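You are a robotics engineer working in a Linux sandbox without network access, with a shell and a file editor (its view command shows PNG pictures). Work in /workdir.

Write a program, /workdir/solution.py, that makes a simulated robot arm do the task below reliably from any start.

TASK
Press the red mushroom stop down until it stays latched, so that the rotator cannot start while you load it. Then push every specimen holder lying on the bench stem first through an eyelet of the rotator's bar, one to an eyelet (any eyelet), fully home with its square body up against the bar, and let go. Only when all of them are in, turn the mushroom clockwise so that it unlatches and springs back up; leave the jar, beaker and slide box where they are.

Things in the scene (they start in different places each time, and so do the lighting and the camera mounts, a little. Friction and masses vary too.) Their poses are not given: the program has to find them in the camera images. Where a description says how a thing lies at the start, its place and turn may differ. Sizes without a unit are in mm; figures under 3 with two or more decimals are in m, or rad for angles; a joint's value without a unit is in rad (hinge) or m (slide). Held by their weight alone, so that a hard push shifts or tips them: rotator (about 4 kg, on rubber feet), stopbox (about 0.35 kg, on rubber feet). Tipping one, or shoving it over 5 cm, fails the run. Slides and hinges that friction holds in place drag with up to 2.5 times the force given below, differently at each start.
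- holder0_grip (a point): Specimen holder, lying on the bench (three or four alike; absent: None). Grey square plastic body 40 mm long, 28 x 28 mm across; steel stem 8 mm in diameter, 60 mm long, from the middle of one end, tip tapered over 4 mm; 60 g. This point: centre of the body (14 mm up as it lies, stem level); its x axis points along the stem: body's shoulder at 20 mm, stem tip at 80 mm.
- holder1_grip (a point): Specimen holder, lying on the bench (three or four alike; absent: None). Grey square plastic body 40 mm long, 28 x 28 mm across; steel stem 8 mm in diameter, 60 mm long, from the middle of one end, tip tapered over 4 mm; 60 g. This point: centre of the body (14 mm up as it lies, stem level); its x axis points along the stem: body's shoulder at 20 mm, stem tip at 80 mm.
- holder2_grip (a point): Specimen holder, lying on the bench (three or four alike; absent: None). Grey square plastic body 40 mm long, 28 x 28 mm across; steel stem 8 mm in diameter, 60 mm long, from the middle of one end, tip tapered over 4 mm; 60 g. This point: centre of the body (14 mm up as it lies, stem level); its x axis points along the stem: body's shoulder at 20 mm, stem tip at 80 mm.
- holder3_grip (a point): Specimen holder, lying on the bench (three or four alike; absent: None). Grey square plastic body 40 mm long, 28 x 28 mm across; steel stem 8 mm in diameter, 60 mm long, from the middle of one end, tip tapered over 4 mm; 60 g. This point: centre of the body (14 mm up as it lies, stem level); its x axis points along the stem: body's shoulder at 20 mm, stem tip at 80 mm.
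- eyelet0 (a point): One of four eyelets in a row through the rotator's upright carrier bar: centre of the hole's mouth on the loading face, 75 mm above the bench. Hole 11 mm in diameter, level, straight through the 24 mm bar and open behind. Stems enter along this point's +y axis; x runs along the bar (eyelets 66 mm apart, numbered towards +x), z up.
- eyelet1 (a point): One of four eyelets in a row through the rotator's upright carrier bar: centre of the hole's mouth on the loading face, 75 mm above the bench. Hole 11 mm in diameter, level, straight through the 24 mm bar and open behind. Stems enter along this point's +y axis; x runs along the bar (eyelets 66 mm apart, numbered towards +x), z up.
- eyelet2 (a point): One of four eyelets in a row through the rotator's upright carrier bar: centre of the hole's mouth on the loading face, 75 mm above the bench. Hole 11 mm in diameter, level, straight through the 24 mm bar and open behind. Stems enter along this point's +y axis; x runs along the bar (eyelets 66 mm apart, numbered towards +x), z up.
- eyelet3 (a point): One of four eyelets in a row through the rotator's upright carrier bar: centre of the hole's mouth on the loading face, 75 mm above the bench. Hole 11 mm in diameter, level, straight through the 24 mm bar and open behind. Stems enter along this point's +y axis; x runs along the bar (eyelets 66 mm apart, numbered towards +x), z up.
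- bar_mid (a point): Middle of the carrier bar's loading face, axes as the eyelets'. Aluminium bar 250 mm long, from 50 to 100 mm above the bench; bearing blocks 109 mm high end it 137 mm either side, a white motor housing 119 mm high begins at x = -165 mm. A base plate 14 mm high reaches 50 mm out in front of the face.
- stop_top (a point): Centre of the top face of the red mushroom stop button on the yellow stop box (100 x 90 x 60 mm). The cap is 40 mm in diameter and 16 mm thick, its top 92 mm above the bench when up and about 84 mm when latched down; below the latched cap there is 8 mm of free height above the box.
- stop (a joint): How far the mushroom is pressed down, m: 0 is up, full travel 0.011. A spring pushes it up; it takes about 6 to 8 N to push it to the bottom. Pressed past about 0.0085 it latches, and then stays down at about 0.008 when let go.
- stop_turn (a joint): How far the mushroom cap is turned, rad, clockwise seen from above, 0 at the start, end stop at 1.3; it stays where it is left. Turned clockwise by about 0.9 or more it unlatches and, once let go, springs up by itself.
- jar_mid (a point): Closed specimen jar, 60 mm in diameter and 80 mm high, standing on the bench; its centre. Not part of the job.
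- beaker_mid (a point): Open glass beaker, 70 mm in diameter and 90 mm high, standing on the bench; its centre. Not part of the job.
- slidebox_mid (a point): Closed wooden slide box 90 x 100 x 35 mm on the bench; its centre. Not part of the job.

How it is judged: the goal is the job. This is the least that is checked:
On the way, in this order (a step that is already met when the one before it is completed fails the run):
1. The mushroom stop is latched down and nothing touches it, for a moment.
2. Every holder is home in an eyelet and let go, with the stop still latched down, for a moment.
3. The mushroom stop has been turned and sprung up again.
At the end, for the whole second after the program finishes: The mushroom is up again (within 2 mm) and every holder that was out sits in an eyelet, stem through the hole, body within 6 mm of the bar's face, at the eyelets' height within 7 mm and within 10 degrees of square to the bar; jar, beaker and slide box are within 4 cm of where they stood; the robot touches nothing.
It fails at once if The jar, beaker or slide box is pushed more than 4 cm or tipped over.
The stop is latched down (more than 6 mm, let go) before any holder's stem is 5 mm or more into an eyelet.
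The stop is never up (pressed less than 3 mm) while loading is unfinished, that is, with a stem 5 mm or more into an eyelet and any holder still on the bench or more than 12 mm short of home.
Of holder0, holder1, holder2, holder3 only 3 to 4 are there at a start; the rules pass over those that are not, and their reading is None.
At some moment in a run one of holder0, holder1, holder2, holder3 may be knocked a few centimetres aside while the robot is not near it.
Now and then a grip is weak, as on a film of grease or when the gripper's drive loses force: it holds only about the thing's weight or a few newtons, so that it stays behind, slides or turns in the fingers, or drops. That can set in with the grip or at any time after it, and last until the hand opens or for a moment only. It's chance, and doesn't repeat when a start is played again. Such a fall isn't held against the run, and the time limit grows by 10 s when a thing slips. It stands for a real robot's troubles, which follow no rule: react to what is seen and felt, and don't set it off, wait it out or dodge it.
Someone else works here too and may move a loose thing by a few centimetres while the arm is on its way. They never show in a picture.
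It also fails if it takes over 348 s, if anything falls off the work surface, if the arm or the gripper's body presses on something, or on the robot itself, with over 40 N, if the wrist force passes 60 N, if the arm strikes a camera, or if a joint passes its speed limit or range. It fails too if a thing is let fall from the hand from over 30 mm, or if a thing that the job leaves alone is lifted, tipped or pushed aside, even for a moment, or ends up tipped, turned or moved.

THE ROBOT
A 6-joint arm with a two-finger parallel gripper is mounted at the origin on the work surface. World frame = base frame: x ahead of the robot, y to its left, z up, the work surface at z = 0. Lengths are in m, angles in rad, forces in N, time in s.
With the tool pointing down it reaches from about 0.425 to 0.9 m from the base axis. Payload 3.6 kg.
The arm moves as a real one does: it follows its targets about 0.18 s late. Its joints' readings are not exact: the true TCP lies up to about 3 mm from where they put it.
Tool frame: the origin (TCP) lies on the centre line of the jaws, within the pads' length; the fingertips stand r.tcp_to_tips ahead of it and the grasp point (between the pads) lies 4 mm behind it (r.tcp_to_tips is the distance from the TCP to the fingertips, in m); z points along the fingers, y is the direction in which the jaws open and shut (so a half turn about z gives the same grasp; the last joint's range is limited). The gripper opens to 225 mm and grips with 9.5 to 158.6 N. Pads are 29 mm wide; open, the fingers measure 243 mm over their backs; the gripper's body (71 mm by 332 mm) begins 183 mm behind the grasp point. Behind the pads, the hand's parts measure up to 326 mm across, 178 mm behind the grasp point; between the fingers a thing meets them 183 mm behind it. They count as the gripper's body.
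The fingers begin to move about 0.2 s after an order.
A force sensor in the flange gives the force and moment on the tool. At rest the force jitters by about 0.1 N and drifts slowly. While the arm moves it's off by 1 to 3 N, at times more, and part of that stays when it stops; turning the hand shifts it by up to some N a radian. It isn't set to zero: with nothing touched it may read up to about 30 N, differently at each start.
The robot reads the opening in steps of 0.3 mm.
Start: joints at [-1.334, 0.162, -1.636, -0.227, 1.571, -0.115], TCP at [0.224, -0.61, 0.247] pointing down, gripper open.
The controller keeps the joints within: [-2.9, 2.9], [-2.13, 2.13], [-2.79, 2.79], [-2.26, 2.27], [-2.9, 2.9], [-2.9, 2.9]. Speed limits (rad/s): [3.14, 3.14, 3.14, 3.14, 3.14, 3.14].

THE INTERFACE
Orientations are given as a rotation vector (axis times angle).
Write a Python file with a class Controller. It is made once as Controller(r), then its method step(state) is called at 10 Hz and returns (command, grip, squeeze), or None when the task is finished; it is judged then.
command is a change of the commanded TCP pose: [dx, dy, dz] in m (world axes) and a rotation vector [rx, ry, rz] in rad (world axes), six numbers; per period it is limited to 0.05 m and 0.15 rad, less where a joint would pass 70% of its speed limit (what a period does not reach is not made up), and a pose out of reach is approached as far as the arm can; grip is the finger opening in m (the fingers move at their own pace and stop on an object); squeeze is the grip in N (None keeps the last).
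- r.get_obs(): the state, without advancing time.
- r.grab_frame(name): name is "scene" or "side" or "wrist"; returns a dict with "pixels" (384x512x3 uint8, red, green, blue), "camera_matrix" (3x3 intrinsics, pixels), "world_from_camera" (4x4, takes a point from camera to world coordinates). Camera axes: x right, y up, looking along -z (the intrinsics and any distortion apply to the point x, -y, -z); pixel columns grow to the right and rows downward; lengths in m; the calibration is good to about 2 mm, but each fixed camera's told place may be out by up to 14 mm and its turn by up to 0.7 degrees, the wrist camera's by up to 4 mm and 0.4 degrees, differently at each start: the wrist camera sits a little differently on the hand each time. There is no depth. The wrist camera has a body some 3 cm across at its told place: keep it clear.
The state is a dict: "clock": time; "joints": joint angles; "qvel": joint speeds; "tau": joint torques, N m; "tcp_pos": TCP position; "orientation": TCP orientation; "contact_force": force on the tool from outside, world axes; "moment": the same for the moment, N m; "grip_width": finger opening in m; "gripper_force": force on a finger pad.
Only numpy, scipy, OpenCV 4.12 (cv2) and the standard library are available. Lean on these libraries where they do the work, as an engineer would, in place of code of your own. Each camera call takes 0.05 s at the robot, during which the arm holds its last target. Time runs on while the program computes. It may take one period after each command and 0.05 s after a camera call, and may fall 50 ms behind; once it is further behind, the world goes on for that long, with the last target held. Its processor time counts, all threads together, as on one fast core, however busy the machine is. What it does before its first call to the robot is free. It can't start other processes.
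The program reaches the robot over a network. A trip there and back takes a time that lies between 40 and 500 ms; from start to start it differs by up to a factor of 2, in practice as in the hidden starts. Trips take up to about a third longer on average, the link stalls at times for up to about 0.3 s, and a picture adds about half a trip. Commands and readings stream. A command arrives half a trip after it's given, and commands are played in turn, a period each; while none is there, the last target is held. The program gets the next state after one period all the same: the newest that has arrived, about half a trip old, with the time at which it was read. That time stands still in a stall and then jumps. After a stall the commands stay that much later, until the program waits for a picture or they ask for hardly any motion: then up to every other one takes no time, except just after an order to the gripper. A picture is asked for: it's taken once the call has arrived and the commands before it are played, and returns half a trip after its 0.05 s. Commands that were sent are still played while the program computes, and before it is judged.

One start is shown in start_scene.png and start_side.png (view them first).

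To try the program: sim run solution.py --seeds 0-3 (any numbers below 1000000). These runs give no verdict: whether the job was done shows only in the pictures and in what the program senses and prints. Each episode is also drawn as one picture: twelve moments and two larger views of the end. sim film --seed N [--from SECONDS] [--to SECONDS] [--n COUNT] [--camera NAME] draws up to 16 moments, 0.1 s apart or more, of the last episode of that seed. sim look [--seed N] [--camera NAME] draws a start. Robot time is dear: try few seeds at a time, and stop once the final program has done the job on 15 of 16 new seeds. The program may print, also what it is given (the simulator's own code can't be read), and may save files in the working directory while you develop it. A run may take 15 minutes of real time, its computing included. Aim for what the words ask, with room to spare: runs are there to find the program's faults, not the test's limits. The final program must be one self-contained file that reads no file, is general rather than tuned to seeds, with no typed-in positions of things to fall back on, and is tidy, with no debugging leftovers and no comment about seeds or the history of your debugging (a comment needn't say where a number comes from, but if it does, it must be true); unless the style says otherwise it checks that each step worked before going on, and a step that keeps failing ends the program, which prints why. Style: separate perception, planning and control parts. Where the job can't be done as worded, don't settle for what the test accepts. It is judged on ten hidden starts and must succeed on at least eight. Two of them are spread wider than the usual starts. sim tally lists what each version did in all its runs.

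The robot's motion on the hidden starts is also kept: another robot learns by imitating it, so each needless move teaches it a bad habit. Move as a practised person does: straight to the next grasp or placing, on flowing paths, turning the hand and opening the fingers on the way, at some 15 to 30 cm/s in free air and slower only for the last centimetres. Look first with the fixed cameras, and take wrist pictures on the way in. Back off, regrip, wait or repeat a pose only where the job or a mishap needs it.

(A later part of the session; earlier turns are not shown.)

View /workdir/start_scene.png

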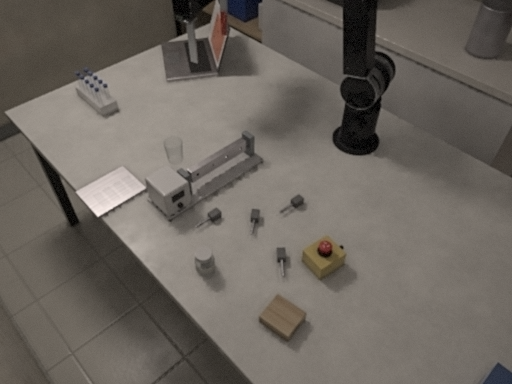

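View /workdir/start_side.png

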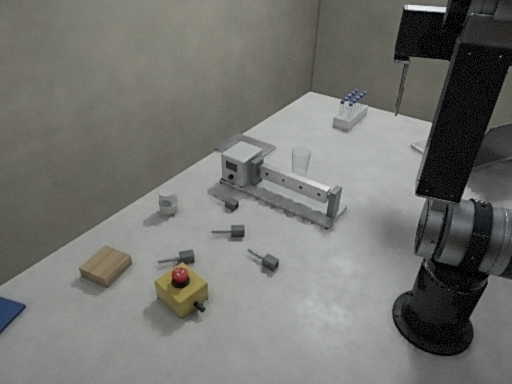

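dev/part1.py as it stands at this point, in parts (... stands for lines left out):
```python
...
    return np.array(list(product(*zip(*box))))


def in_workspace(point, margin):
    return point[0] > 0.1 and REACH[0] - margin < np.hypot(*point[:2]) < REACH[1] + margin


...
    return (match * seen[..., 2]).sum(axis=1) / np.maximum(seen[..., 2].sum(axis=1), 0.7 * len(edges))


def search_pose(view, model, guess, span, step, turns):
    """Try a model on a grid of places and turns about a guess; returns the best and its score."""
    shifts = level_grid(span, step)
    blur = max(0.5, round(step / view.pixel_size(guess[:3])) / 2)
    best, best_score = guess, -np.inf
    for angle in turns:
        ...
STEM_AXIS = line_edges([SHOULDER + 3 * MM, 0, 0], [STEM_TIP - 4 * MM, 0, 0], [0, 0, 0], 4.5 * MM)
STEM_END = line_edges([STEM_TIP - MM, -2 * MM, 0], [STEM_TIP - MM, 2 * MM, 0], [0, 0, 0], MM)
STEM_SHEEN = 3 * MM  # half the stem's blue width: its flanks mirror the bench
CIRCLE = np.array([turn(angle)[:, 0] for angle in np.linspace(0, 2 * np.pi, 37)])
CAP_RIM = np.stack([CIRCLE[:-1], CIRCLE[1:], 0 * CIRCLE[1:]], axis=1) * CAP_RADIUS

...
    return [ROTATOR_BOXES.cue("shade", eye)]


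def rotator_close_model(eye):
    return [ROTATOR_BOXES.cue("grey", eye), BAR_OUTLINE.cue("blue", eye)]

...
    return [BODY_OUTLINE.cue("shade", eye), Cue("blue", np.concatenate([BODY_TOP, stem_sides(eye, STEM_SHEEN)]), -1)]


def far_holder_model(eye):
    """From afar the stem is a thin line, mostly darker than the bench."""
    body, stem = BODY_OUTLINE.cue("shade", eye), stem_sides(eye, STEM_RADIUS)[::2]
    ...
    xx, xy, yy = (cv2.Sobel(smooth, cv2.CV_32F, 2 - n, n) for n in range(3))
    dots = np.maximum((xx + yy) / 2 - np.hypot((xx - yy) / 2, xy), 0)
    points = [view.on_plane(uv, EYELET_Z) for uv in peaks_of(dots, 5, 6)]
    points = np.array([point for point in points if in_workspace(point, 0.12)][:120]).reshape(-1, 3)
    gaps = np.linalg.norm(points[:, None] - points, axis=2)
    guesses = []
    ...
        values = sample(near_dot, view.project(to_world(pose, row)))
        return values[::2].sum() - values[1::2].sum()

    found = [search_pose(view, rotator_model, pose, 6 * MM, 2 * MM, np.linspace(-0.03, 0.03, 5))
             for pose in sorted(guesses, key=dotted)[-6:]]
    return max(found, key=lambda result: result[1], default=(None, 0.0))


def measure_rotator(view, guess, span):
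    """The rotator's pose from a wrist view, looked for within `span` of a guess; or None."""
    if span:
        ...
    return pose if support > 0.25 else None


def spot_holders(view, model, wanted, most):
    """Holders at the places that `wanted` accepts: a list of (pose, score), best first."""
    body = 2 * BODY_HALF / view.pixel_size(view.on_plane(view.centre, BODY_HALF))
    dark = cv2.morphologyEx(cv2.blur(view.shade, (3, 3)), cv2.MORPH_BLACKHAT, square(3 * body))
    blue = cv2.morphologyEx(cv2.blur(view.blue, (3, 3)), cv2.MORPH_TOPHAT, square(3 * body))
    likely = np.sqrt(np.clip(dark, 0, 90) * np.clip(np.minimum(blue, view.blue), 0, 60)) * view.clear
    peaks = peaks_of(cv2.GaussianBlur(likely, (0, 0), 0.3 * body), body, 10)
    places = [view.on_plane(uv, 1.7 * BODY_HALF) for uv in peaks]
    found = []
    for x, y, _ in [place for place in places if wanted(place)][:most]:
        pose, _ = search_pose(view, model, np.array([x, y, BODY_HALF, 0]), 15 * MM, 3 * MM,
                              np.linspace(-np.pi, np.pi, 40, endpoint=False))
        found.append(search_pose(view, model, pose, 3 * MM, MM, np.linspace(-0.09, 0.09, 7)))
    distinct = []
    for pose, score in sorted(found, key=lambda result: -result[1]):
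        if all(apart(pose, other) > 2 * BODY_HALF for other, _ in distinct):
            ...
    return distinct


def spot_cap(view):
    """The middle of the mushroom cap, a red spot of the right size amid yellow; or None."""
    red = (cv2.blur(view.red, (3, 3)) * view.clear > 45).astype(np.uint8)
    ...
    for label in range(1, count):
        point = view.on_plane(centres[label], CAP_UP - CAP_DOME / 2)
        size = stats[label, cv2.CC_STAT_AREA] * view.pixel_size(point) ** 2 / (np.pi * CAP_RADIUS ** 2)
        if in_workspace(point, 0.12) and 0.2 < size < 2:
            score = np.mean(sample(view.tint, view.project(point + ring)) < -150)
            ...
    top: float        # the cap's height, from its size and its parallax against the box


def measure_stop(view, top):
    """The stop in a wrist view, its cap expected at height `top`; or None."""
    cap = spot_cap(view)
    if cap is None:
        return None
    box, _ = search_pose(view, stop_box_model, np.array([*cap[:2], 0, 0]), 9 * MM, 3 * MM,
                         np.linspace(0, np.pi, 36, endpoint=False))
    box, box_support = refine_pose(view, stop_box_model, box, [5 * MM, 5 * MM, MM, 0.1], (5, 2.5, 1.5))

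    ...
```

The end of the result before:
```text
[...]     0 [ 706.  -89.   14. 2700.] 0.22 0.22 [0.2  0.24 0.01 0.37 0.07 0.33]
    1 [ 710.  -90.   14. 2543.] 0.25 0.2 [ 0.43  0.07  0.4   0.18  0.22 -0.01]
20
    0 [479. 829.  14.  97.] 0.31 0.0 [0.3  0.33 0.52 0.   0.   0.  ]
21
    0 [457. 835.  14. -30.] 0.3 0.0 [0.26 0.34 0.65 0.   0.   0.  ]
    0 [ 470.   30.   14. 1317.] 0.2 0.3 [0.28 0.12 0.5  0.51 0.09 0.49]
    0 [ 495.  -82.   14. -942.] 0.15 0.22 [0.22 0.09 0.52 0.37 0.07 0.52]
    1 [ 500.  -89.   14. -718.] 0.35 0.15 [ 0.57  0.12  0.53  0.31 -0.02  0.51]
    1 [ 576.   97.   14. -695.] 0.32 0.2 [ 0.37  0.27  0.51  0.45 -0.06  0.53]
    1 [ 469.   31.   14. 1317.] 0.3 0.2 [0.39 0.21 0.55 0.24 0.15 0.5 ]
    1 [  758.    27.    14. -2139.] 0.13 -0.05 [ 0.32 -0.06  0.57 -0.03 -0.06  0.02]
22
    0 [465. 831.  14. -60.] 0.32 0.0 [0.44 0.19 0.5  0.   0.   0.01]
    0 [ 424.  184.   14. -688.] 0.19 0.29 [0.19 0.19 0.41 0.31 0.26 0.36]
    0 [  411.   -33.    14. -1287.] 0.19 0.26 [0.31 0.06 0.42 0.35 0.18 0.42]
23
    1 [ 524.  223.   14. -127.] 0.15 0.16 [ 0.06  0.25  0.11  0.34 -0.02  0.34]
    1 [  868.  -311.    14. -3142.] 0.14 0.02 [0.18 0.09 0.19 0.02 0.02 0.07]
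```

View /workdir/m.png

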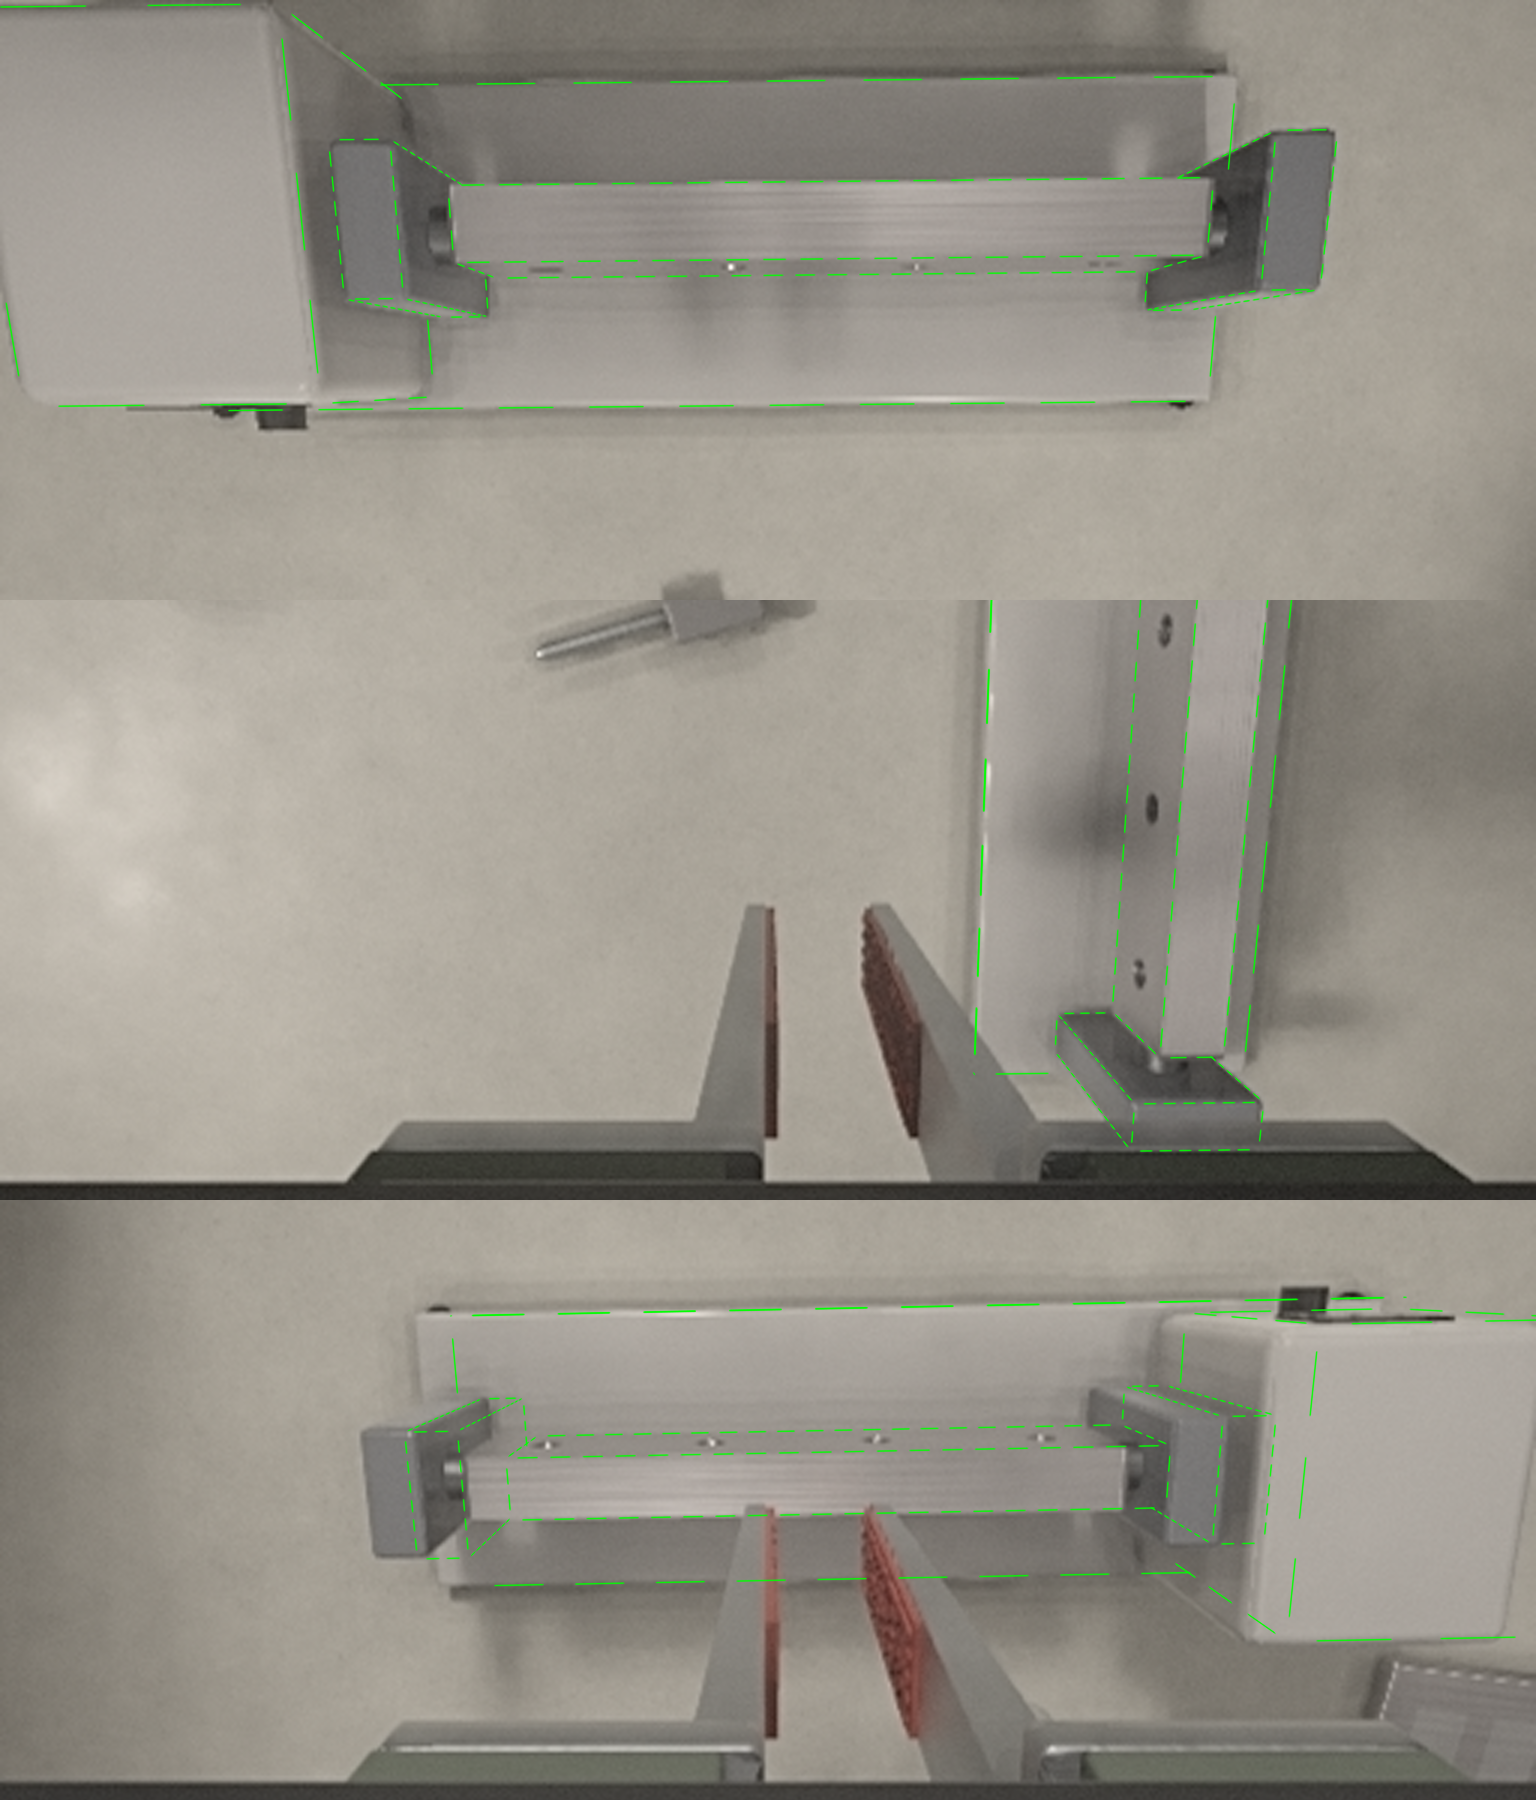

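```bash
cd /workdir; python3 - <<'E'
import re
s=open('dev/part1.py').read()
s=s.replace('''def search_pose(view, model, guess, span, step, turns):
    """Try a model on a grid of places and turns about a guess; returns the best and its score."""
    shifts = level_grid(span, step)
''','''def line_grid(direction, low, high):
    return np.arange(low, high, MM)[:, None] * direction


def search_pose(view, model, guess, shifts, turns=(0,)):
    """Try a model on a grid of shifts and turns about a guess; returns the best and its score."""
    step = np.linalg.norm(shifts[1] - shifts[0])
''')
s=s.replace("pose, 6 * MM, 2 * MM, np","pose, level_grid(6 * MM, 2 * MM), np").replace("15 * MM, 3 * MM,\n","level_grid(15 * MM, 3 * MM),\n").replace("pose, 3 * MM, MM, np","pose, level_grid(3 * MM, MM), np").replace("9 * MM, 3 * MM,\n","level_grid(9 * MM, 3 * MM),\n")
i=s.index('def measure_rotator');j=s.index('def spot_holders')
s=s[:i]+'''def measure_rotator(view, guess):
    """The rotator's pose in a wrist view, and the edges' support, from a guess good to 4 mm."""
    return refine_pose(view, rotator_close_model, guess, [5 * MM, 5 * MM, 3 * MM, 0.03], (4, 2.5, 1.5))


def find_rotator(view, guess):
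    """The same from a guess good to some centimetres."""
    pose, _ = search_pose(view, rotator_model, guess, level_grid(48 * MM, 3 * MM), np.linspace(-0.1, 0.1, 11))
    pose, _ = measure_rotator(view, pose)
    pose, _ = search_pose(view, rotator_crosswise_model, at_height(pose, 0),
                          line_grid(turn(pose[3])[:, 0], -50 * MM, 50 * MM))
    return measure_rotator(view, pose)


'''+s[j:]
s=s.replace('''def rotator_close_model''','''def rotator_crosswise_model(eye):
    """Only the edges that tell where the rotator is along its bar."""
    cue = ROTATOR_BOXES.cue("shade", eye)
    crosswise = cue.edges[:, 0, 1] != cue.edges[:, 1, 1]
    return [Cue("shade", cue.edges[crosswise], cue.polarity[crosswise])]


def rotator_close_model''')
s=s.replace('''    blue = cv2.morphologyEx(cv2.blur(view.blue, (3, 3)), cv2.MORPH_TOPHAT, square(3 * body))
    likely = np.sqrt(np.clip(dark, 0, 90) * np.clip(np.minimum(blue, view.blue), 0, 60)) * view.clear
''','''    tint = cv2.blur(view.tint, (3, 3))
    muted = cv2.dilate(tint, square(body)) < 250
    likely = np.sqrt(np.clip(dark, 0, 90) * np.clip(tint + 8, 0, 60)) * muted * view.clear
''')
s=s.replace('''def spot_cap(view)''','''def holders_in_fixed_views(views, wanted):
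    """Poses of the holders that the fixed views agree on, most convincing first."""
    found = []
    for view in views:
        for pose, score in spot_holders(view, far_holder_model, wanted, 6):
            if score > 0.1:
                score += sum(max(0, search_pose(other, far_holder_model, pose, level_grid(10 * MM, 2 * MM),
                                                (-0.08, 0, 0.08))[1]) for other in views if other is not view)
                found.append((pose, score))
    return [pose for pose, score in distinct(found) if score > 0.16 + 0.05 * len(views)]


def measure_holder(view, guess, span):
    """A holder's exact pose in a wrist view, within `span` of a guess; or None."""
    pose, _ = search_pose(view, holder_model, guess, level_grid(span, 3 * MM), np.linspace(-0.3, 0.3, 7))
    pose, score = search_pose(view, holder_model, pose, level_grid(3 * MM, MM), np.linspace(-0.06, 0.06, 5))
    if score < HOLDER_SCORE:
        return None
    return refine_pose(view, holder_model, pose, [3 * MM, 3 * MM, 0.1 * MM, 0.05], (2, 1.5))[0]


def held_model(eye):
    """What the fingers leave of a held holder: the ends of its body, and its stem."""
    body = BODY_OUTLINE.cue("shade", eye)
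    crosswise = body.edges[:, 0, 1] != body.edges[:, 1, 1]
    return [Cue("shade", body.edges[crosswise] * [1, 0.8, 1], 0),
            Cue("blue", np.concatenate([stem_sides(eye, STEM_SHEEN), STEM_END]), -1)]


def measure_slip(view, expected):
    """How far a held holder is off its expected pose: x, y, z, yaw, droop; and the support."""
    def place(slip, points):
        drooped = points @ Rotation.from_rotvec([0, slip[4], 0]).as_matrix().T
        return to_world(shifted(expected, *slip[:4]), drooped)

    return fit_edges(view, held_model(to_local(expected, view.eye)), place, np.zeros(5),
                     [4 * MM, MM, 2 * MM, 0.02, 0.1], (4, 2.5, 1.5))


def measure_shortfall(view, model, seat):
    """How far short of its `seat` pose a holder sits in an eyelet, and the score for that."""
    pose, score = search_pose(view, model, seat, line_grid(turn(seat[3])[:, 0], -50 * MM, 3 * MM))
    return -to_local(seat, pose[:3])[0], score


def spot_cap(view)''')
i=s.index('    distinct = []');j=s.index('def holders_in_fixed')
s=s[:i]+'    return distinct(found)\n\n\n'+s[j:]
s=s.replace('def spot_holders','''def distinct(found):
    """Of (pose, score) pairs, best first, those that don't lie on top of a better one."""
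    kept = []
    for pose, score in sorted(found, key=lambda result: -result[1]):
        if all(apart(pose, other) > 2 * BODY_HALF for other, _ in kept):
            kept.append((pose, score))
    return kept


def spot_holders''')
s=s.replace("def far_holder_model",'''def body_model(eye):
    return [BODY_OUTLINE.cue("shade", eye)]


def far_holder_model''')
s=s.replace("CIRCLE = np","HOLDER_SCORE = 0.24  # least score of a holder in a wrist view\nCIRCLE = np",1)
s=s.replace('''def in_workspace(point, margin):
    return point[0] > 0.1 and REACH[0] - margin < np.hypot(*point[:2]) < REACH[1] + margin''','''def in_workspace(point):
    return point[0] > 0.1 and REACH[0] - 0.12 < np.hypot(*point[:2]) < REACH[1] + 0.02''').replace("in_workspace(point, 0.12)","in_workspace(point)")
open('dev/part1.py','w').write(s)
E
cat > dev/part2.py <<'E'

# ======================================================================================
# Planning
# ======================================================================================

PERIOD = 0.1
FREE_SPEED, NEAR_SPEED, YAW_RATE = 0.28, 0.16, 1.25
ACCELERATION, CORNER_ACCELERATION = 0.7, 1.2
TRAVEL_HEIGHT = 135 * MM  # of the TCP: a held holder clears everything on the bench
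GRASP_RISE = 1 * MM       # of the TCP above the centre of a body
WRIST_RANGE = 2.75        # of the last joint, with a margin
BACKWARD_COST = 1.5       # rad of turning that it is worth to have the camera on the stem's side


@dataclass
class Waypoint:
    pose: np.ndarray
    speed: float = FREE_SPEED  # on the way to it
    blend: float = 0.0         # the corner is rounded from this far before it


def plan_path(start, waypoints):
    """Poses, one a period, from rest to rest through the waypoints with rounded corners."""
    metric = np.array([1, 1, 1, FREE_SPEED / YAW_RATE])
    knots = [start * metric] + [waypoint.pose * metric for waypoint in waypoints]
    points, limits = [knots[0]], [0.0]
    for waypoint, before, corner, after in zip(waypoints, knots, knots[1:], knots[2:] + knots[-1:]):
        entry = corner + unit(before - corner) * min(waypoint.blend, np.linalg.norm(points[-1] - corner))
        leave = corner + unit(after - corner) * min(waypoint.blend, 0.6 * np.linalg.norm(after - corner))
        for a, b, c in ((points[-1], (points[-1] + entry) / 2, entry), (entry, corner, leave)):
            length = np.linalg.norm(b - a) + np.linalg.norm(c - b)
            if length > 0.01 * MM:
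                u = np.linspace(0, 1, 3 + int(length / (0.5 * MM)))[1:, None]
                points += list((1 - u) ** 2 * a + 2 * u * (1 - u) * b + u ** 2 * c)
                limits += [waypoint.speed] * len(u)
    if len(points) < 3:
        return []
    points = np.array(points)
    steps = np.diff(points, axis=0)
    lengths, heading = np.linalg.norm(steps, axis=1) + 1e-9, unit(steps)
    share = np.maximum(np.linalg.norm(heading[:, :3], axis=1), np.abs(heading[:, 3])) + 1e-9
    curvature = np.linalg.norm(np.diff(heading, axis=0), axis=1) / lengths[1:] + 1e-9
    squared = np.minimum((limits[1:] / share)[:-1] ** 2, CORNER_ACCELERATION / curvature)
    squared, gain = np.pad(squared, 1), 2 * ACCELERATION * np.append(0, np.cumsum(lengths))
    squared = np.minimum(np.minimum.accumulate(squared - gain) + gain,
                         np.minimum.accumulate((squared + gain)[::-1])[::-1] - gain)
    speeds = np.sqrt(np.maximum(squared, 0))
    times = np.append(0, np.cumsum(2 * lengths / (speeds[1:] + speeds[:-1] + 1e-6)))
    ticks = np.linspace(0, times[-1], int(np.ceil(times[-1] / PERIOD)) + 1)[1:]
    return np.column_stack([np.interp(ticks, times, axis) for axis in points.T]) / metric


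def arm_bearing(point):
    """The first joint's angle with the TCP at a point; the hand's yaw with the last joint at 0."""
    return np.arctan2(point[1], point[0]) - np.arcsin(ARM_OFFSET / np.hypot(*point[:2]))


def reachable(pose):
    """The same pose with its yaw counted the way the last joint has to turn."""
    bearing = arm_bearing(pose)
    return np.append(pose[:3], bearing + wrap(pose[3] - bearing))


def with_yaw_near(point, yaw, clockwise_room=0.0):
    """A pose at a point, as near to a yaw as the last joint allows."""
    bearing = arm_bearing(point)
    return np.append(point[:3], np.clip(yaw, bearing - WRIST_RANGE + clockwise_room, bearing + WRIST_RANGE))


def overhead(pose, setback=0.0):
    """Above a pose, set back so that the fingers don't hide the place from the wrist camera."""
    return at_height(shifted(pose, x=-setback), TRAVEL_HEIGHT)


def seat_pose(rotator, eyelet):
    """The pose of a holder that is fully home in an eyelet."""
    return shifted(at_height(rotator, 0), EYELET_X[eyelet], -SHOULDER, EYELET_Z, np.pi / 2)


@dataclass
class Grasp:
    """Where the hand is on a holder."""
    backward: bool             # the stem points away from the wrist camera's side
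    along: float = -2 * MM
    rise: float = GRASP_RISE
    opening: float = 44 * MM

    def hand(self, holder):
        return reachable(shifted(holder, x=self.along, z=self.rise, yaw=np.pi * self.backward))

    def holder(self, hand):
        return shifted(shifted(hand, yaw=np.pi * self.backward), x=-self.along, z=-self.rise)


def holder_boxes(poses):
    return [(pose, box) for pose in poses for box in (BODY, STEM)]


def clearance(points, obstacles):
    """Least level distance of points from the (pose, box) obstacles that reach up to them."""
    least = np.inf
    for pose, box in obstacles:
        local = to_local(pose, points)
        outside = np.maximum(box[0] - local, local - box[1])[local[:, 2] < box[1, 2] + 3 * MM, :2]
        least = np.min(outside.max(axis=1), initial=least)
    return least


def plan_grasp(holder, seat, hand_yaw, obstacles, tips):
    """The grasp that turns the hand least and leaves the fingers room; None if there is none."""
    def turning(backward):
        pick, place = Grasp(backward).hand(holder), Grasp(backward).hand(seat)
        if max(abs(pose[3] - arm_bearing(pose)) for pose in (pick, place)) > WRIST_RANGE:
            return np.inf
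        return abs(pick[3] - hand_yaw) + abs(place[3] - pick[3]) + BACKWARD_COST * backward

    backward = min((False, True), key=turning)
    for rise, along, opening in product((GRASP_RISE, 12 * MM, 16 * MM), np.array([-2, -9, -16]) * MM,
                                        np.array([44, 39, 35]) * MM):
        fingers = [[along + x, side * (opening / 2 + y), rise - tips] for side in (-1, 1)
                   for x in np.linspace(-PAD_HALF, PAD_HALF, 7) for y in np.linspace(0, FINGER_THICKNESS, 3)]
        if clearance(to_world(holder, fingers), obstacles) > opening / 2 - BODY_HALF - 1.5 * MM:
            return Grasp(backward, along, rise, opening)
    return None


def assign_eyelets(holders, seats):
    """An eyelet for each holder, as (holder index, eyelet) pairs: short trips, well within reach."""
    eyelets = list(seats)
    cramped = [max(0, REACH[0] - np.hypot(*shifted(seats[e], x=-STEM_TIP)[:2])) for e in eyelets]
    cost = [[apart(holder, seats[e]) + 5 * c for e, c in zip(eyelets, cramped)] for holder in holders]
    return [(i, eyelets[j]) for i, j in zip(*linear_sum_assignment(cost))]


def parking_place(rotator, hand, obstacles):
    """A free place before the rotator, near the hand, to lay a holder down on; or None."""
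    places = [shifted(at_height(rotator, 0), x, -150 * MM, BODY_HALF, np.pi / 2)
              for x in np.linspace(EYELET_X[0], EYELET_X[-1], 7)]
    swept = [[x, 0, -BODY_HALF] for x in np.linspace(-SHOULDER, STEM_TIP + 20 * MM, 13)]
    free = [place for place in places if clearance(to_world(place, swept), obstacles) > 40 * MM
            and np.hypot(*place[:2]) > REACH[0] - 0.04]
    return min(free, key=lambda place: apart(place, hand), default=None)


# ======================================================================================
# Control
# ======================================================================================

HOLDER_SQUEEZE, CAP_SQUEEZE = 14.0, 30.0  # a holder that is blocked slides in the fingers
UNLATCH_TURN = 1.18
ATTEMPTS = 4


class Arm:
    """Streams targets to the robot. Methods that take time are generators, one step a period."""

    def __init__(self, robot):
        self.robot = robot
        self.target = pose_of(rigid(self.state["orientation"], self.position))
        self.opening, self.squeeze = self.width, HOLDER_SQUEEZE
        self.exit = []  # waypoints that lead clear of the last contact; the next move starts with them

    @property
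    def state(self):
        return self.robot.get_obs()

    @property
    def position(self):
        return self.state["tcp_pos"]

    @property
    def width(self):
        return self.state["grip_width"]

    def still(self):
        return np.abs(self.state["qvel"]).max() < 0.008

    def lost_holder(self):
        return self.width < 2 * BODY_HALF - 5 * MM

    def command(self, pose):
        change, self.target = pose - self.target, pose
        return np.array([*change[:3], 0, 0, change[3]]), self.opening, self.squeeze

    def move(self, *waypoints, until=lambda: False):
        """Follow waypoints; returns False if `until` came true on the way."""
        waypoints, self.exit = self.exit + list(waypoints), []
        for pose in plan_path(self.target, waypoints):
            if until():
                return False
            yield self.command(pose)
        return True

    def travel(self, pose, until=lambda: False):
        """Rise to the travelling height and flow on to a pose."""
        low = self.exit[-1].pose if self.exit else self.target
        rise = [Waypoint(overhead(low), blend=45 * MM)] if low[2] < TRAVEL_HEIGHT - 5 * MM else []
        return (yield from self.move(*rise, Waypoint(pose), until=until))

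    def wait(self, seconds, until=lambda: False):
        """Hold the target; returns True as soon as `until` comes true."""
        for _ in range(round(seconds / PERIOD)):
            if until():
                return True
            yield self.command(self.target)
        return until()

    def grip(self, opening, seconds=0.4):
        self.opening = opening
        yield from self.wait(seconds)

    def recover(self):
        """Come to rest in free air, and drop any part of the target the arm could not follow."""
        yield from self.wait(0.5)
        if (yield from self.wait(2, self.still)) and np.linalg.norm(self.position - self.target[:3]) > 2 * MM:
            self.target = reachable(pose_of(rigid(self.state["orientation"], self.position)))


class Push:
    """Depth and opposing force of a straight push. The force is zeroed until contact is near."""

    def __init__(self, arm, origin, direction):
        self.arm, self.origin, self.direction = arm, origin[:3], np.asarray(direction)
        self.free = []
        self.history = []  # (depth beyond the origin, force)

    def read(self):
        state = self.arm.state
        depth = (state["tcp_pos"] - self.origin) @ self.direction
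        force = -state["contact_force"] @ self.direction
        if depth < -3.5 * MM or not self.free:
            self.free = self.free[-2:] + [force]
        self.history.append((depth, force - np.median(self.free)))
        return self.history[-1]

    def exceeds(self, force):
        return self.read()[1] > force

    def onset(self, force):
        """The depth at which the force rose above a level to stay there, or None."""
        light = [i for i, (_, felt) in enumerate(self.history) if felt < force]
        if light[-1] == len(self.history) - 1:
            return None
        return (self.history[light[-1]][0] + self.history[light[-1] + 1][0]) / 2


class Job:
    """The steps of the job, and what is known of the bench."""

    def __init__(self, robot):
        self.arm, self.cameras, self.tips = Arm(robot), Cameras(robot), robot.tcp_to_tips
        self.rotator = self.stop = None
        self.holders = []      # poses of those on the bench
        self.shortfalls = {}   # eyelet: how far short of home its holder is
        self.phantoms = []     # places that looked like a holder from afar only
        self.count = 3         # holders known to exist
        self.bench = 0.0       # the bench's height by the arm's readings, felt at the stop
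        self.mishaps = 0

    def run(self):
        self.look_around()
        yield from self.survey_rotator()
        yield from self.latch_stop()
        yield from self.load_holders()
        while not (yield from self.confirm_loading()):
            self.mishap("the rotator does not look fully loaded")
            yield from self.take_stock()
            yield from self.load_holders()
        yield from self.release_stop()

    def mishap(self, what):
        print(f"{self.arm.state['clock']:.1f} s: {what}")
        self.mishaps += 1
        if self.mishaps > 12:
            raise Failure(f"too many mishaps, the last: {what}")

    # ---- Looking ----

    def look_around(self):
        """Find everything roughly with the fixed cameras, brought into line with each other."""
        views = {name: self.cameras.fixed(name) for name in ("side", "scene")}
        self.cameras.calibrate_wrist()
        sightings = {name: (*spot_rotator(view), spot_cap(view)) for name, view in views.items()}
        best, score, _ = max(sightings.values(), key=lambda sighting: sighting[1])
        caps = [cap for _, _, cap in sightings.values() if cap is not None]
        if score < 0.2 or not caps:
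            raise Failure("the fixed cameras do not show both the rotator and the stop")
        ends = {name: to_world(pose, BEARINGS.mean(axis=1)) for name, (pose, _, _) in sightings.items()
                if pose is not None and apart(pose, best) < 0.08 and abs(wrap(pose[3] - best[3])) < 0.1}
        mean_ends, mean_cap = np.mean(list(ends.values()), axis=0), np.mean(caps, axis=0)
        for name, seen in ends.items():
            cap = sightings[name][2]
            self.cameras.register(name, views[name], np.vstack([seen, mean_cap if cap is None else cap]),
                                  np.vstack([mean_ends, mean_cap]))
        along = mean_ends[0] - mean_ends[1]
        self.rotator = np.array([*mean_ends.mean(axis=0)[:2], 0, np.arctan2(along[1], along[0])])
        self.stop = np.array([*mean_cap[:2], 0, 0])
        self.holders = self.holders_from_afar(list(views.values()))
        self.count = max(self.count, len(self.holders))

    def may_lie_at(self, point):
        """Whether a loose holder can be at a place: within reach, and not inside a known thing."""
        solid = [(self.rotator, box) for box in (*BEARINGS, HOUSING)]
        return (in_workspace(point) and apart(point, self.stop) > 50 * MM
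                and to_local(self.rotator, point[:3])[1] < 0 and clearance(point[None, :3], solid) > 10 * MM)

    def seats(self):
        return [seat_pose(self.rotator, eyelet) for eyelet in self.shortfalls]

    def fixtures(self):
        """(pose, box) of all that stands above the rotator's base plate."""
        return [(self.rotator, box) for box in (BAR, *BEARINGS, HOUSING)] + holder_boxes(self.seats())

    def hide_fixtures(self, view):
        for pose, box in self.fixtures():
            view.hide(to_world(pose, corners(box + [[-2 * MM], [2 * MM]])))
        return view

    def holders_from_afar(self, views):
        def wanted(point):
            return self.may_lie_at(point) and all(apart(point, place) > 30 * MM for place in self.phantoms)

        found = holders_in_fixed_views([self.hide_fixtures(view) for view in views], wanted)
        return found[:len(EYELET_X) - len(self.shortfalls)]

    def holders_from_above(self, view, wanted):
        """Exact poses of the loose holders in a wrist view."""
        found = spot_holders(view, holder_model, lambda point: self.may_lie_at(point) and wanted(point), 5)
        poses = [measure_holder(view, self.resting(pose), 6 * MM) for pose, score in found if score > 0.15]
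        return [pose for pose in poses if pose is not None]

    def resting(self, pose):
        """A holder's pose at the height of what it lies on: the bench or the rotator's plate."""
        on_plate = clearance(at_height(pose, 0)[None, :3], [(self.rotator, PLATE)]) < 0
        return at_height(pose, BODY_HALF + PLATE[1, 2] * on_plate)

    def survey_rotator(self):
        """Measure the rotator with the wrist camera; returns the view."""
        self.arm.opening = 0.0
        for _ in range(ATTEMPTS):
            above = shifted(at_height(self.rotator, 0), 0, -100 * MM, 160 * MM, np.pi / 2)
            yield from self.arm.travel(reachable(above))
            view = self.cameras.wrist()
            pose, support = find_rotator(view, self.rotator)
            if support > 0.4:
                self.rotator = pose
                return view
            self.mishap("the rotator is not where it was seen")
            pose, score = max((spot_rotator(self.cameras.fixed(name)) for name in ("side", "scene")),
                              key=lambda result: result[1])
            if score > 0.2:
                self.rotator = pose
        raise Failure("the rotator cannot be measured")

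    def take_stock(self):
        """With an empty hand, find out anew which holders are in the eyelets and which are not."""
        view = yield from self.survey_rotator()
        self.shortfalls = {}
        for eyelet in range(len(EYELET_X)):
            shortfall, score = measure_shortfall(view, body_model, seat_pose(self.rotator, eyelet))
            if score > 0.22:
                self.shortfalls[eyelet] = shortfall
        near = self.holders_from_above(self.hide_fixtures(view), lambda point: True)
        far = self.holders_from_afar([self.cameras.fixed(name) for name in ("side", "scene")])
        self.holders = near + [pose for pose in far if all(apart(pose, other) > 35 * MM for other in near)]
        yield from self.arm.recover()

    # ---- The stop ----

    def look_at_stop(self, yaw, setback, top):
        """Go above the stop and measure it with the wrist camera."""
        for _ in range(ATTEMPTS):
            yield from self.arm.travel(overhead(with_yaw_near(self.stop, yaw, UNLATCH_TURN), setback) + UP * 10 * MM)
            seen = measure_stop(self.cameras.wrist(), top)
            if seen is not None:
                self.stop = seen.pose
                return seen
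            self.mishap("the stop is not where it was seen")
            caps = [spot_cap(self.cameras.fixed(name)) for name in ("side", "scene")]
            caps = [cap for cap in caps if cap is not None] or [self.stop[:3]]
            self.stop = np.array([*np.mean(caps, axis=0)[:2], 0, 0])
            setback += 25 * MM
        raise Failure("the stop cannot be measured")

    def latch_stop(self):
        """Press the cap to the bottom with the closed fingers, and feel that it stays down."""
        yaw = self.arm.target[3]
        if self.holders:
            holder, _, grasp = self.next_load(np.append(self.stop[:3], yaw))
            yaw = grasp.hand(self.holders[holder])[3]
        for _ in range(ATTEMPTS):
            yield from self.look_at_stop(yaw, 50 * MM, CAP_UP)
            touch = np.array([*self.stop[:2], CAP_UP + self.tips, self.arm.target[3]])
            if (yield from self.press(touch)):
                return
            self.mishap("the stop did not latch")
        raise Failure("the stop does not latch")

    def press(self, touch):
        arm, push = self.arm, Push(self.arm, touch, [0, 0, -1])
        yield from arm.move(Waypoint(touch + UP * 22 * MM, NEAR_SPEED, 25 * MM),
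                            Waypoint(touch + UP * 7 * MM, NEAR_SPEED),
                            Waypoint(touch - UP * 10 * MM, 0.012), until=lambda: push.exceeds(2.2))
        if not (yield from arm.wait(1.2, lambda: push.exceeds(2.2))):
            return False
        top = push.onset(2.2)
        if top > 5 * MM:  # met at the latched height
            return True
        self.bench = -top
        yield from arm.move(Waypoint(touch - UP * (top + CAP_TRAVEL), 0.012))
        bottom = len(push.history)
        yield from arm.wait(0.3, lambda: push.exceeds(20))
        yield from arm.move(Waypoint(touch - UP * (top - 2 * MM), 0.015), until=lambda: push.exceeds(np.inf))

        def rising():
            depths = [depth for depth, _ in push.history[bottom:]]
            return push.history[bottom + int(np.argmax(depths)):]

        yield from arm.wait(1.5, lambda: push.read()[0] < min(top + 5 * MM, rising()[0][0] - MM))
        spring = [force for depth, force in rising() if top + MM < depth < top + 7 * MM]
        return rising()[0][0] > top + 8.5 * MM and min(spring, default=0) < 1.5

    def release_stop(self):
        """Turn the cap clockwise, let go, and see that it has sprung up."""
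        arm = self.arm
        arm.squeeze = CAP_SQUEEZE
        latched = yield from self.look_at_stop(arm.target[3], 0, CAP_LATCHED)
        for _ in range(ATTEMPTS):
            hold = with_yaw_near([*self.stop[:2], self.bench + CAP_LATCHED - 13 * MM + self.tips],
                                 arm.target[3], UNLATCH_TURN)
            yield from arm.move(Waypoint(hold + UP * 45 * MM, NEAR_SPEED, 20 * MM),
                                Waypoint(hold + UP * 18 * MM, NEAR_SPEED), Waypoint(hold, 0.06))
            yield from arm.grip(0.0, 0.5)
            yield from arm.move(Waypoint(shifted(hold, yaw=-UNLATCH_TURN)))
            yield from arm.wait(0.1)
            yield from arm.grip(2 * CAP_RADIUS + 30 * MM)
            seen = yield from self.look_at_stop(None, 0, CAP_UP)
            if True:
                return
            self.mishap("the stop did not spring up")
        raise Failure("the stop does not unlatch")

    # ---- The holders ----

    def obstacles(self, holder):
        others = [pose for pose in self.holders if pose is not holder]
        return self.fixtures() + holder_boxes(others) + [(self.rotator, PLATE), (self.stop, STOP_BOX)]

    def grasp_for(self, holder, eyelet, hand):
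        return plan_grasp(holder, seat_pose(self.rotator, eyelet), hand[3], self.obstacles(holder), self.tips)

    def next_load(self, hand):
        """The nearest holder that there is room to grasp: its index, its eyelet and the grasp."""
        seats = {e: seat_pose(self.rotator, e) for e in range(len(EYELET_X)) if e not in self.shortfalls}
        options = [(i, e, self.grasp_for(self.holders[i], e, hand)) for i, e in assign_eyelets(self.holders, seats)]
        i, e, grasp = min(options, key=lambda option: (option[2] is None, apart(self.holders[option[0]], hand)))
        return i, e, grasp or plan_grasp(self.holders[i], seats[e], hand[3], [], self.tips)

    def load_holders(self):
        while True:
            short = [eyelet for eyelet, shortfall in self.shortfalls.items() if shortfall > 3.5 * MM]
            if short:
                self.mishap("a holder is not fully home")
                yield from self.reseat(short[0])
            elif self.holders and len(self.shortfalls) < len(EYELET_X):
                yield from self.load_next()
            elif len(self.shortfalls) < self.count:
                self.mishap("a holder is unaccounted for")
                yield from self.take_stock()
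            else:
                return

    def load_next(self):
        """Try to bring one holder from the bench into an eyelet."""
        arm = self.arm
        index, eyelet, grasp = self.next_load(arm.target)
        if not (yield from self.look_at_holder(index, grasp)):
            return
        grasp = self.grasp_for(self.holders[index], eyelet, arm.target)
        if grasp is None:
            self.mishap("there is no room for the fingers beside a holder")
            return
        holder = self.holders.pop(index)
        yield from self.pick_up(grasp.hand(holder), grasp.opening)
        under_bar = to_local(self.rotator, to_world(holder, [STEM_TIP, 0, 0]))[1] + 20 * MM
        if under_bar > 0:
            lifted = arm.target + UP * 4 * MM
            arm.exit = [Waypoint(lifted, 0.05),
                        Waypoint(lifted - np.append(turn(self.rotator[3])[:, 1], 0) * (under_bar + 25 * MM), 0.08)]
        if not (yield from self.carry_and_insert(grasp, eyelet)):
            yield from self.give_up_holder(grasp, holder)

    def look_at_holder(self, index, grasp):
        """Go above a holder and measure it; returns whether it can be grasped from there."""
        guess = self.holders[index]
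        self.arm.opening = grasp.opening
        yield from self.arm.travel(overhead(grasp.hand(guess), 30 * MM))
        view = self.hide_fixtures(self.cameras.wrist())
        pose = measure_holder(view, self.resting(guess), 24 * MM)
        if pose is None:
            others = [other for other in self.holders if other is not guess]
            found = self.holders_from_above(view, lambda point: all(apart(point, o) > 30 * MM for o in others))
            pose = min(found, key=lambda candidate: apart(candidate, guess), default=None)
        if pose is not None:
            self.holders[index] = pose
            return apart(pose, guess) < 70 * MM
        self.mishap("a holder is not where it was seen")
        self.phantoms.append(guess)
        self.holders = self.holders_from_afar([self.cameras.fixed(name) for name in ("side", "scene")])
        return False

    def pick_up(self, hand, opening):
        self.arm.opening = opening
        yield from self.arm.move(Waypoint(at_height(hand, TRAVEL_HEIGHT - 15 * MM), blend=30 * MM),
                                 Waypoint(hand + UP * 25 * MM, 0.2), Waypoint(hand, 0.08))
        yield from self.arm.grip(0.0, 0.5)

    def carry_and_insert(self, grasp, eyelet):
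        """Carry the held holder to an eyelet, push it home and let go; returns whether that worked."""
        arm = self.arm
        for lift in (0, 2 * MM, -2 * MM):
            before = overhead(grasp.hand(shifted(seat_pose(self.rotator, eyelet), x=-82 * MM)))
            if not (yield from arm.travel(before, arm.lost_holder)):
                self.mishap("the holder slipped out of the fingers")
                return False
            view = self.cameras.wrist()
            slip, support = measure_slip(view, grasp.holder(view.hand))
            if support < 0.2:
                self.mishap("the holder has shifted in the fingers")
                return False
            pose, support = measure_rotator(view, self.rotator)
            if not grasp.backward:
                self.rotator = pose
            home = grasp.hand(shifted(seat_pose(self.rotator, eyelet), z=lift))
            inward = np.append(turn(self.rotator[3])[:, 1], 0)
            if (yield from self.insert(home, inward)):
                yield from self.let_go(eyelet)
                return True
            self.mishap("the stem did not go in")
            arm.exit = [Waypoint(home - inward * 82 * MM, 0.08, 10 * MM)]
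        return False

    def insert(self, home, inward):
        """Thread the stem slowly, slide on, and feel the body meet the bar."""
        mouth = home - inward * (STEM_TIP - SHOULDER)
        push = Push(self.arm, mouth, inward[:3])

        def blocked():
            return push.exceeds(9) or self.arm.lost_holder()

        yield from self.arm.move(Waypoint(mouth - inward * 18 * MM, NEAR_SPEED, 10 * MM),
                                 Waypoint(mouth - inward * 9 * MM, 0.04), Waypoint(mouth + inward * 10 * MM, 0.02),
                                 Waypoint(home - inward * 4 * MM, 0.08), Waypoint(home + inward * MM, 0.015),
                                 until=blocked)
        for _ in range(3):
            yield from self.arm.wait(1.2, lambda: push.exceeds(4) and push.read()[0] > 57 * MM or self.arm.still())
            depth, force = push.read()
            if force > 4 or depth < 56 * MM:
                return depth > 56 * MM
            yield from self.arm.move(Waypoint(self.arm.target + inward * 1.2 * MM, 0.015))
            yield from self.arm.wait(0.6)
        return False

    def let_go(self, eyelet):
        self.shortfalls[eyelet] = 0.0
        yield from self.arm.grip(Grasp.opening)

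    def reseat(self, eyelet):
        raise Failure("todo")
        yield

    def give_up_holder(self, grasp, origin):
        raise Failure("todo")
        yield

    def confirm_loading(self):
        self.arm.opening = 2 * CAP_RADIUS + 30 * MM
        return True
        yield


class Controller:
    def __init__(self, r):
        self.steps = Job(r).run()

    def step(self, state):
        try:
            return next(self.steps, None)
        except Failure as failure:
            print(f"Giving up: {failure}.")
            return None
E
python3 - <<'E'
s=open('/workdir/dev/part2.py').read()
s=s.replace('''            seen = yield from self.look_at_stop(None, 0, CAP_UP)
''','''            yield from arm.move(Waypoint(overhead(arm.target) + UP * 10 * MM))
            seen = measure_stop(self.cameras.wrist(), CAP_UP)
            self.cameras.fixed("side"), self.cameras.fixed("scene")
''').replace('''        self.arm.opening = 2 * CAP_RADIUS + 30 * MM
        return True
        yield
''','''        arm = self.arm

        def open_when_clear():
            if arm.target[2] > TRAVEL_HEIGHT - 10 * MM:
                arm.opening = 2 * CAP_RADIUS + 30 * MM

        yield from arm.travel(overhead(with_yaw_near(self.stop, arm.target[3], UNLATCH_TURN)) + UP * 10 * MM, open_when_clear)
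        self.cameras.fixed("side"), self.cameras.fixed("scene")
        return True
''')
open('/workdir/dev/part2.py','w').write(s)
E
cat > dev/rec.py <<'E'


import pickle as _pk, time as _tm
_FR=[];_LOG=[];_EV=[]
np.set_printoptions(precision=1,suppress=True,linewidth=200)
class _R:
    def __init__(s,r): s.r=r; s.tcp_to_tips=r.tcp_to_tips; s.get_obs=r.get_obs
    def grab_frame(s,n):
        f=dict(s.r.grab_frame(n)); f['name']=n; f['obs']=s.r.get_obs(); _FR.append(f); return f
def _spy(name,fmt):
    fn=globals()[name]
    def w(*a):
        o=fn(*a); _EV.append((name,len(_FR)-1,[x for x in a[1:] if not callable(x)],o.__dict__ if hasattr(o,'__dict__') else o))
        if fmt: print('  f%d %.1f'%(len(_FR)-1,_FR[-1]['obs']['clock']),name,fmt(a,o) if o is not None else None)
        return o
    globals()[name]=w
_spy('measure_slip',lambda a,o:o);_spy('measure_stop',lambda a,o:o)
_spy('find_rotator',None);_spy('measure_holder',None);_spy('measure_rotator',None);_spy('holders_in_fixed_views',lambda a,o:len(o));_spy('measure_shortfall',None)
_P=[];_pi=Push.__init__
def _init(s,*a): _pi(s,*a); _P.append((s.arm.state['clock'],s.origin,s.direction,s.history))
Push.__init__=_init
_C=Controller
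class Controller(_C):
    def __init__(s,r): super().__init__(_R(r)); s.k=int(_tm.time()*1000)%10**8; print('REC',s.k)
    def dump(s): _pk.dump((_FR,_LOG,_EV,_P),open('/workdir/data/r_%d.pkl'%s.k,'wb'))
    def step(s,st):
        try: o=super().step(st)
        except Exception:
            s.dump(); raise
        _LOG.append((st,o))
        if o is None: s.dump()
        return o
E
sed -i "s/^_spy('measure_slip'.*/_spy('measure_slip',None);_spy('measure_stop',None)/" dev/rec.py
cat > dev/go.sh <<'E'
cd /workdir; cat dev/part1.py dev/part2.py > solution.py; cat solution.py dev/rec.py $2 > dev/try.py
sim run dev/try.py --seeds $1 > dev/out.txt
python3 - <<'P'
import re,os
for l in open('/workdir/dev/out.txt'):
    m=re.match(r'seed (\d+):',l)
    if m: s=m[1]
    m=re.search(r'REC (\d+)',l)
    if m:
        if os.path.exists(f'data/r_{m[1]}.pkl'): os.rename(f'data/r_{m[1]}.pkl',f'data/run{s}.pkl')
    elif 'printed:' not in l: print(l,end='')
P
E
bash dev/go.sh 1-2
```

```text
seed 1: ran (62.65 s, 0.62 s of it while the program computed)
  peaks (forces smoothed over 0.04 s; joint_speed as a share of its limit): {'wrist_N': 30.56, 'joint_speed': 0.56}; upsets: ['holder2 knocked at 42.1 s']
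      f2 0.9 holders_in_fixed_views 4
seed 2: ran (77.83 s, 2.73 s of it while the program computed)
  peaks (forces smoothed over 0.04 s; joint_speed as a share of its limit): {'wrist_N': 17.07, 'joint_speed': 0.49}; upsets: ['stopbox was moved 19 mm at 6.3 s', 'holder3 knocked at 47.9 s']
      f2 0.9 holders_in_fixed_views 4
    23.3 s: a holder is not where it was seen
      f9 23.9 holders_in_fixed_views 2
    35.9 s: the stem did not go in
    52.8 s: a holder is unaccounted for
      f17 54.9 holders_in_fixed_views 1
    57.4 s: a holder is not where it was seen
      f20 58.0 holders_in_fixed_views 2
    60.2 s: a holder is not where it was seen
      f23 60.8 holders_in_fixed_views 0
    60.9 s: a holder is unaccounted for
      f26 63.1 holders_in_fixed_views 1
    65.2 s: a holder is not where it was seen
      f29 65.8 holders_in_fixed_views 0
    65.9 s: a holder is unaccounted for
      f32 68.1 holders_in_fixed_views 0
    68.8 s: a holder is unaccounted for
      f35 69.9 holders_in_fixed_views 0
    71.5 s: a holder is not where it was seen
      f38 72.1 holders_in_fixed_views 0
    72.2 s: a holder is unaccounted for
      f41 73.9 holders_in_fixed_views 0
    74.6 s: a holder is unaccounted for
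      f44 75.7 holders_in_fixed_views 0
    76.3 s: a holder is unaccounted for
    Giving up: too many mishaps, the last: a holder is unaccounted for.
seed 1 drawn, picture: /workdir/pics/film_31_1.png
seed 2 drawn, picture: /workdir/pics/film_31_2.png
2 run
```

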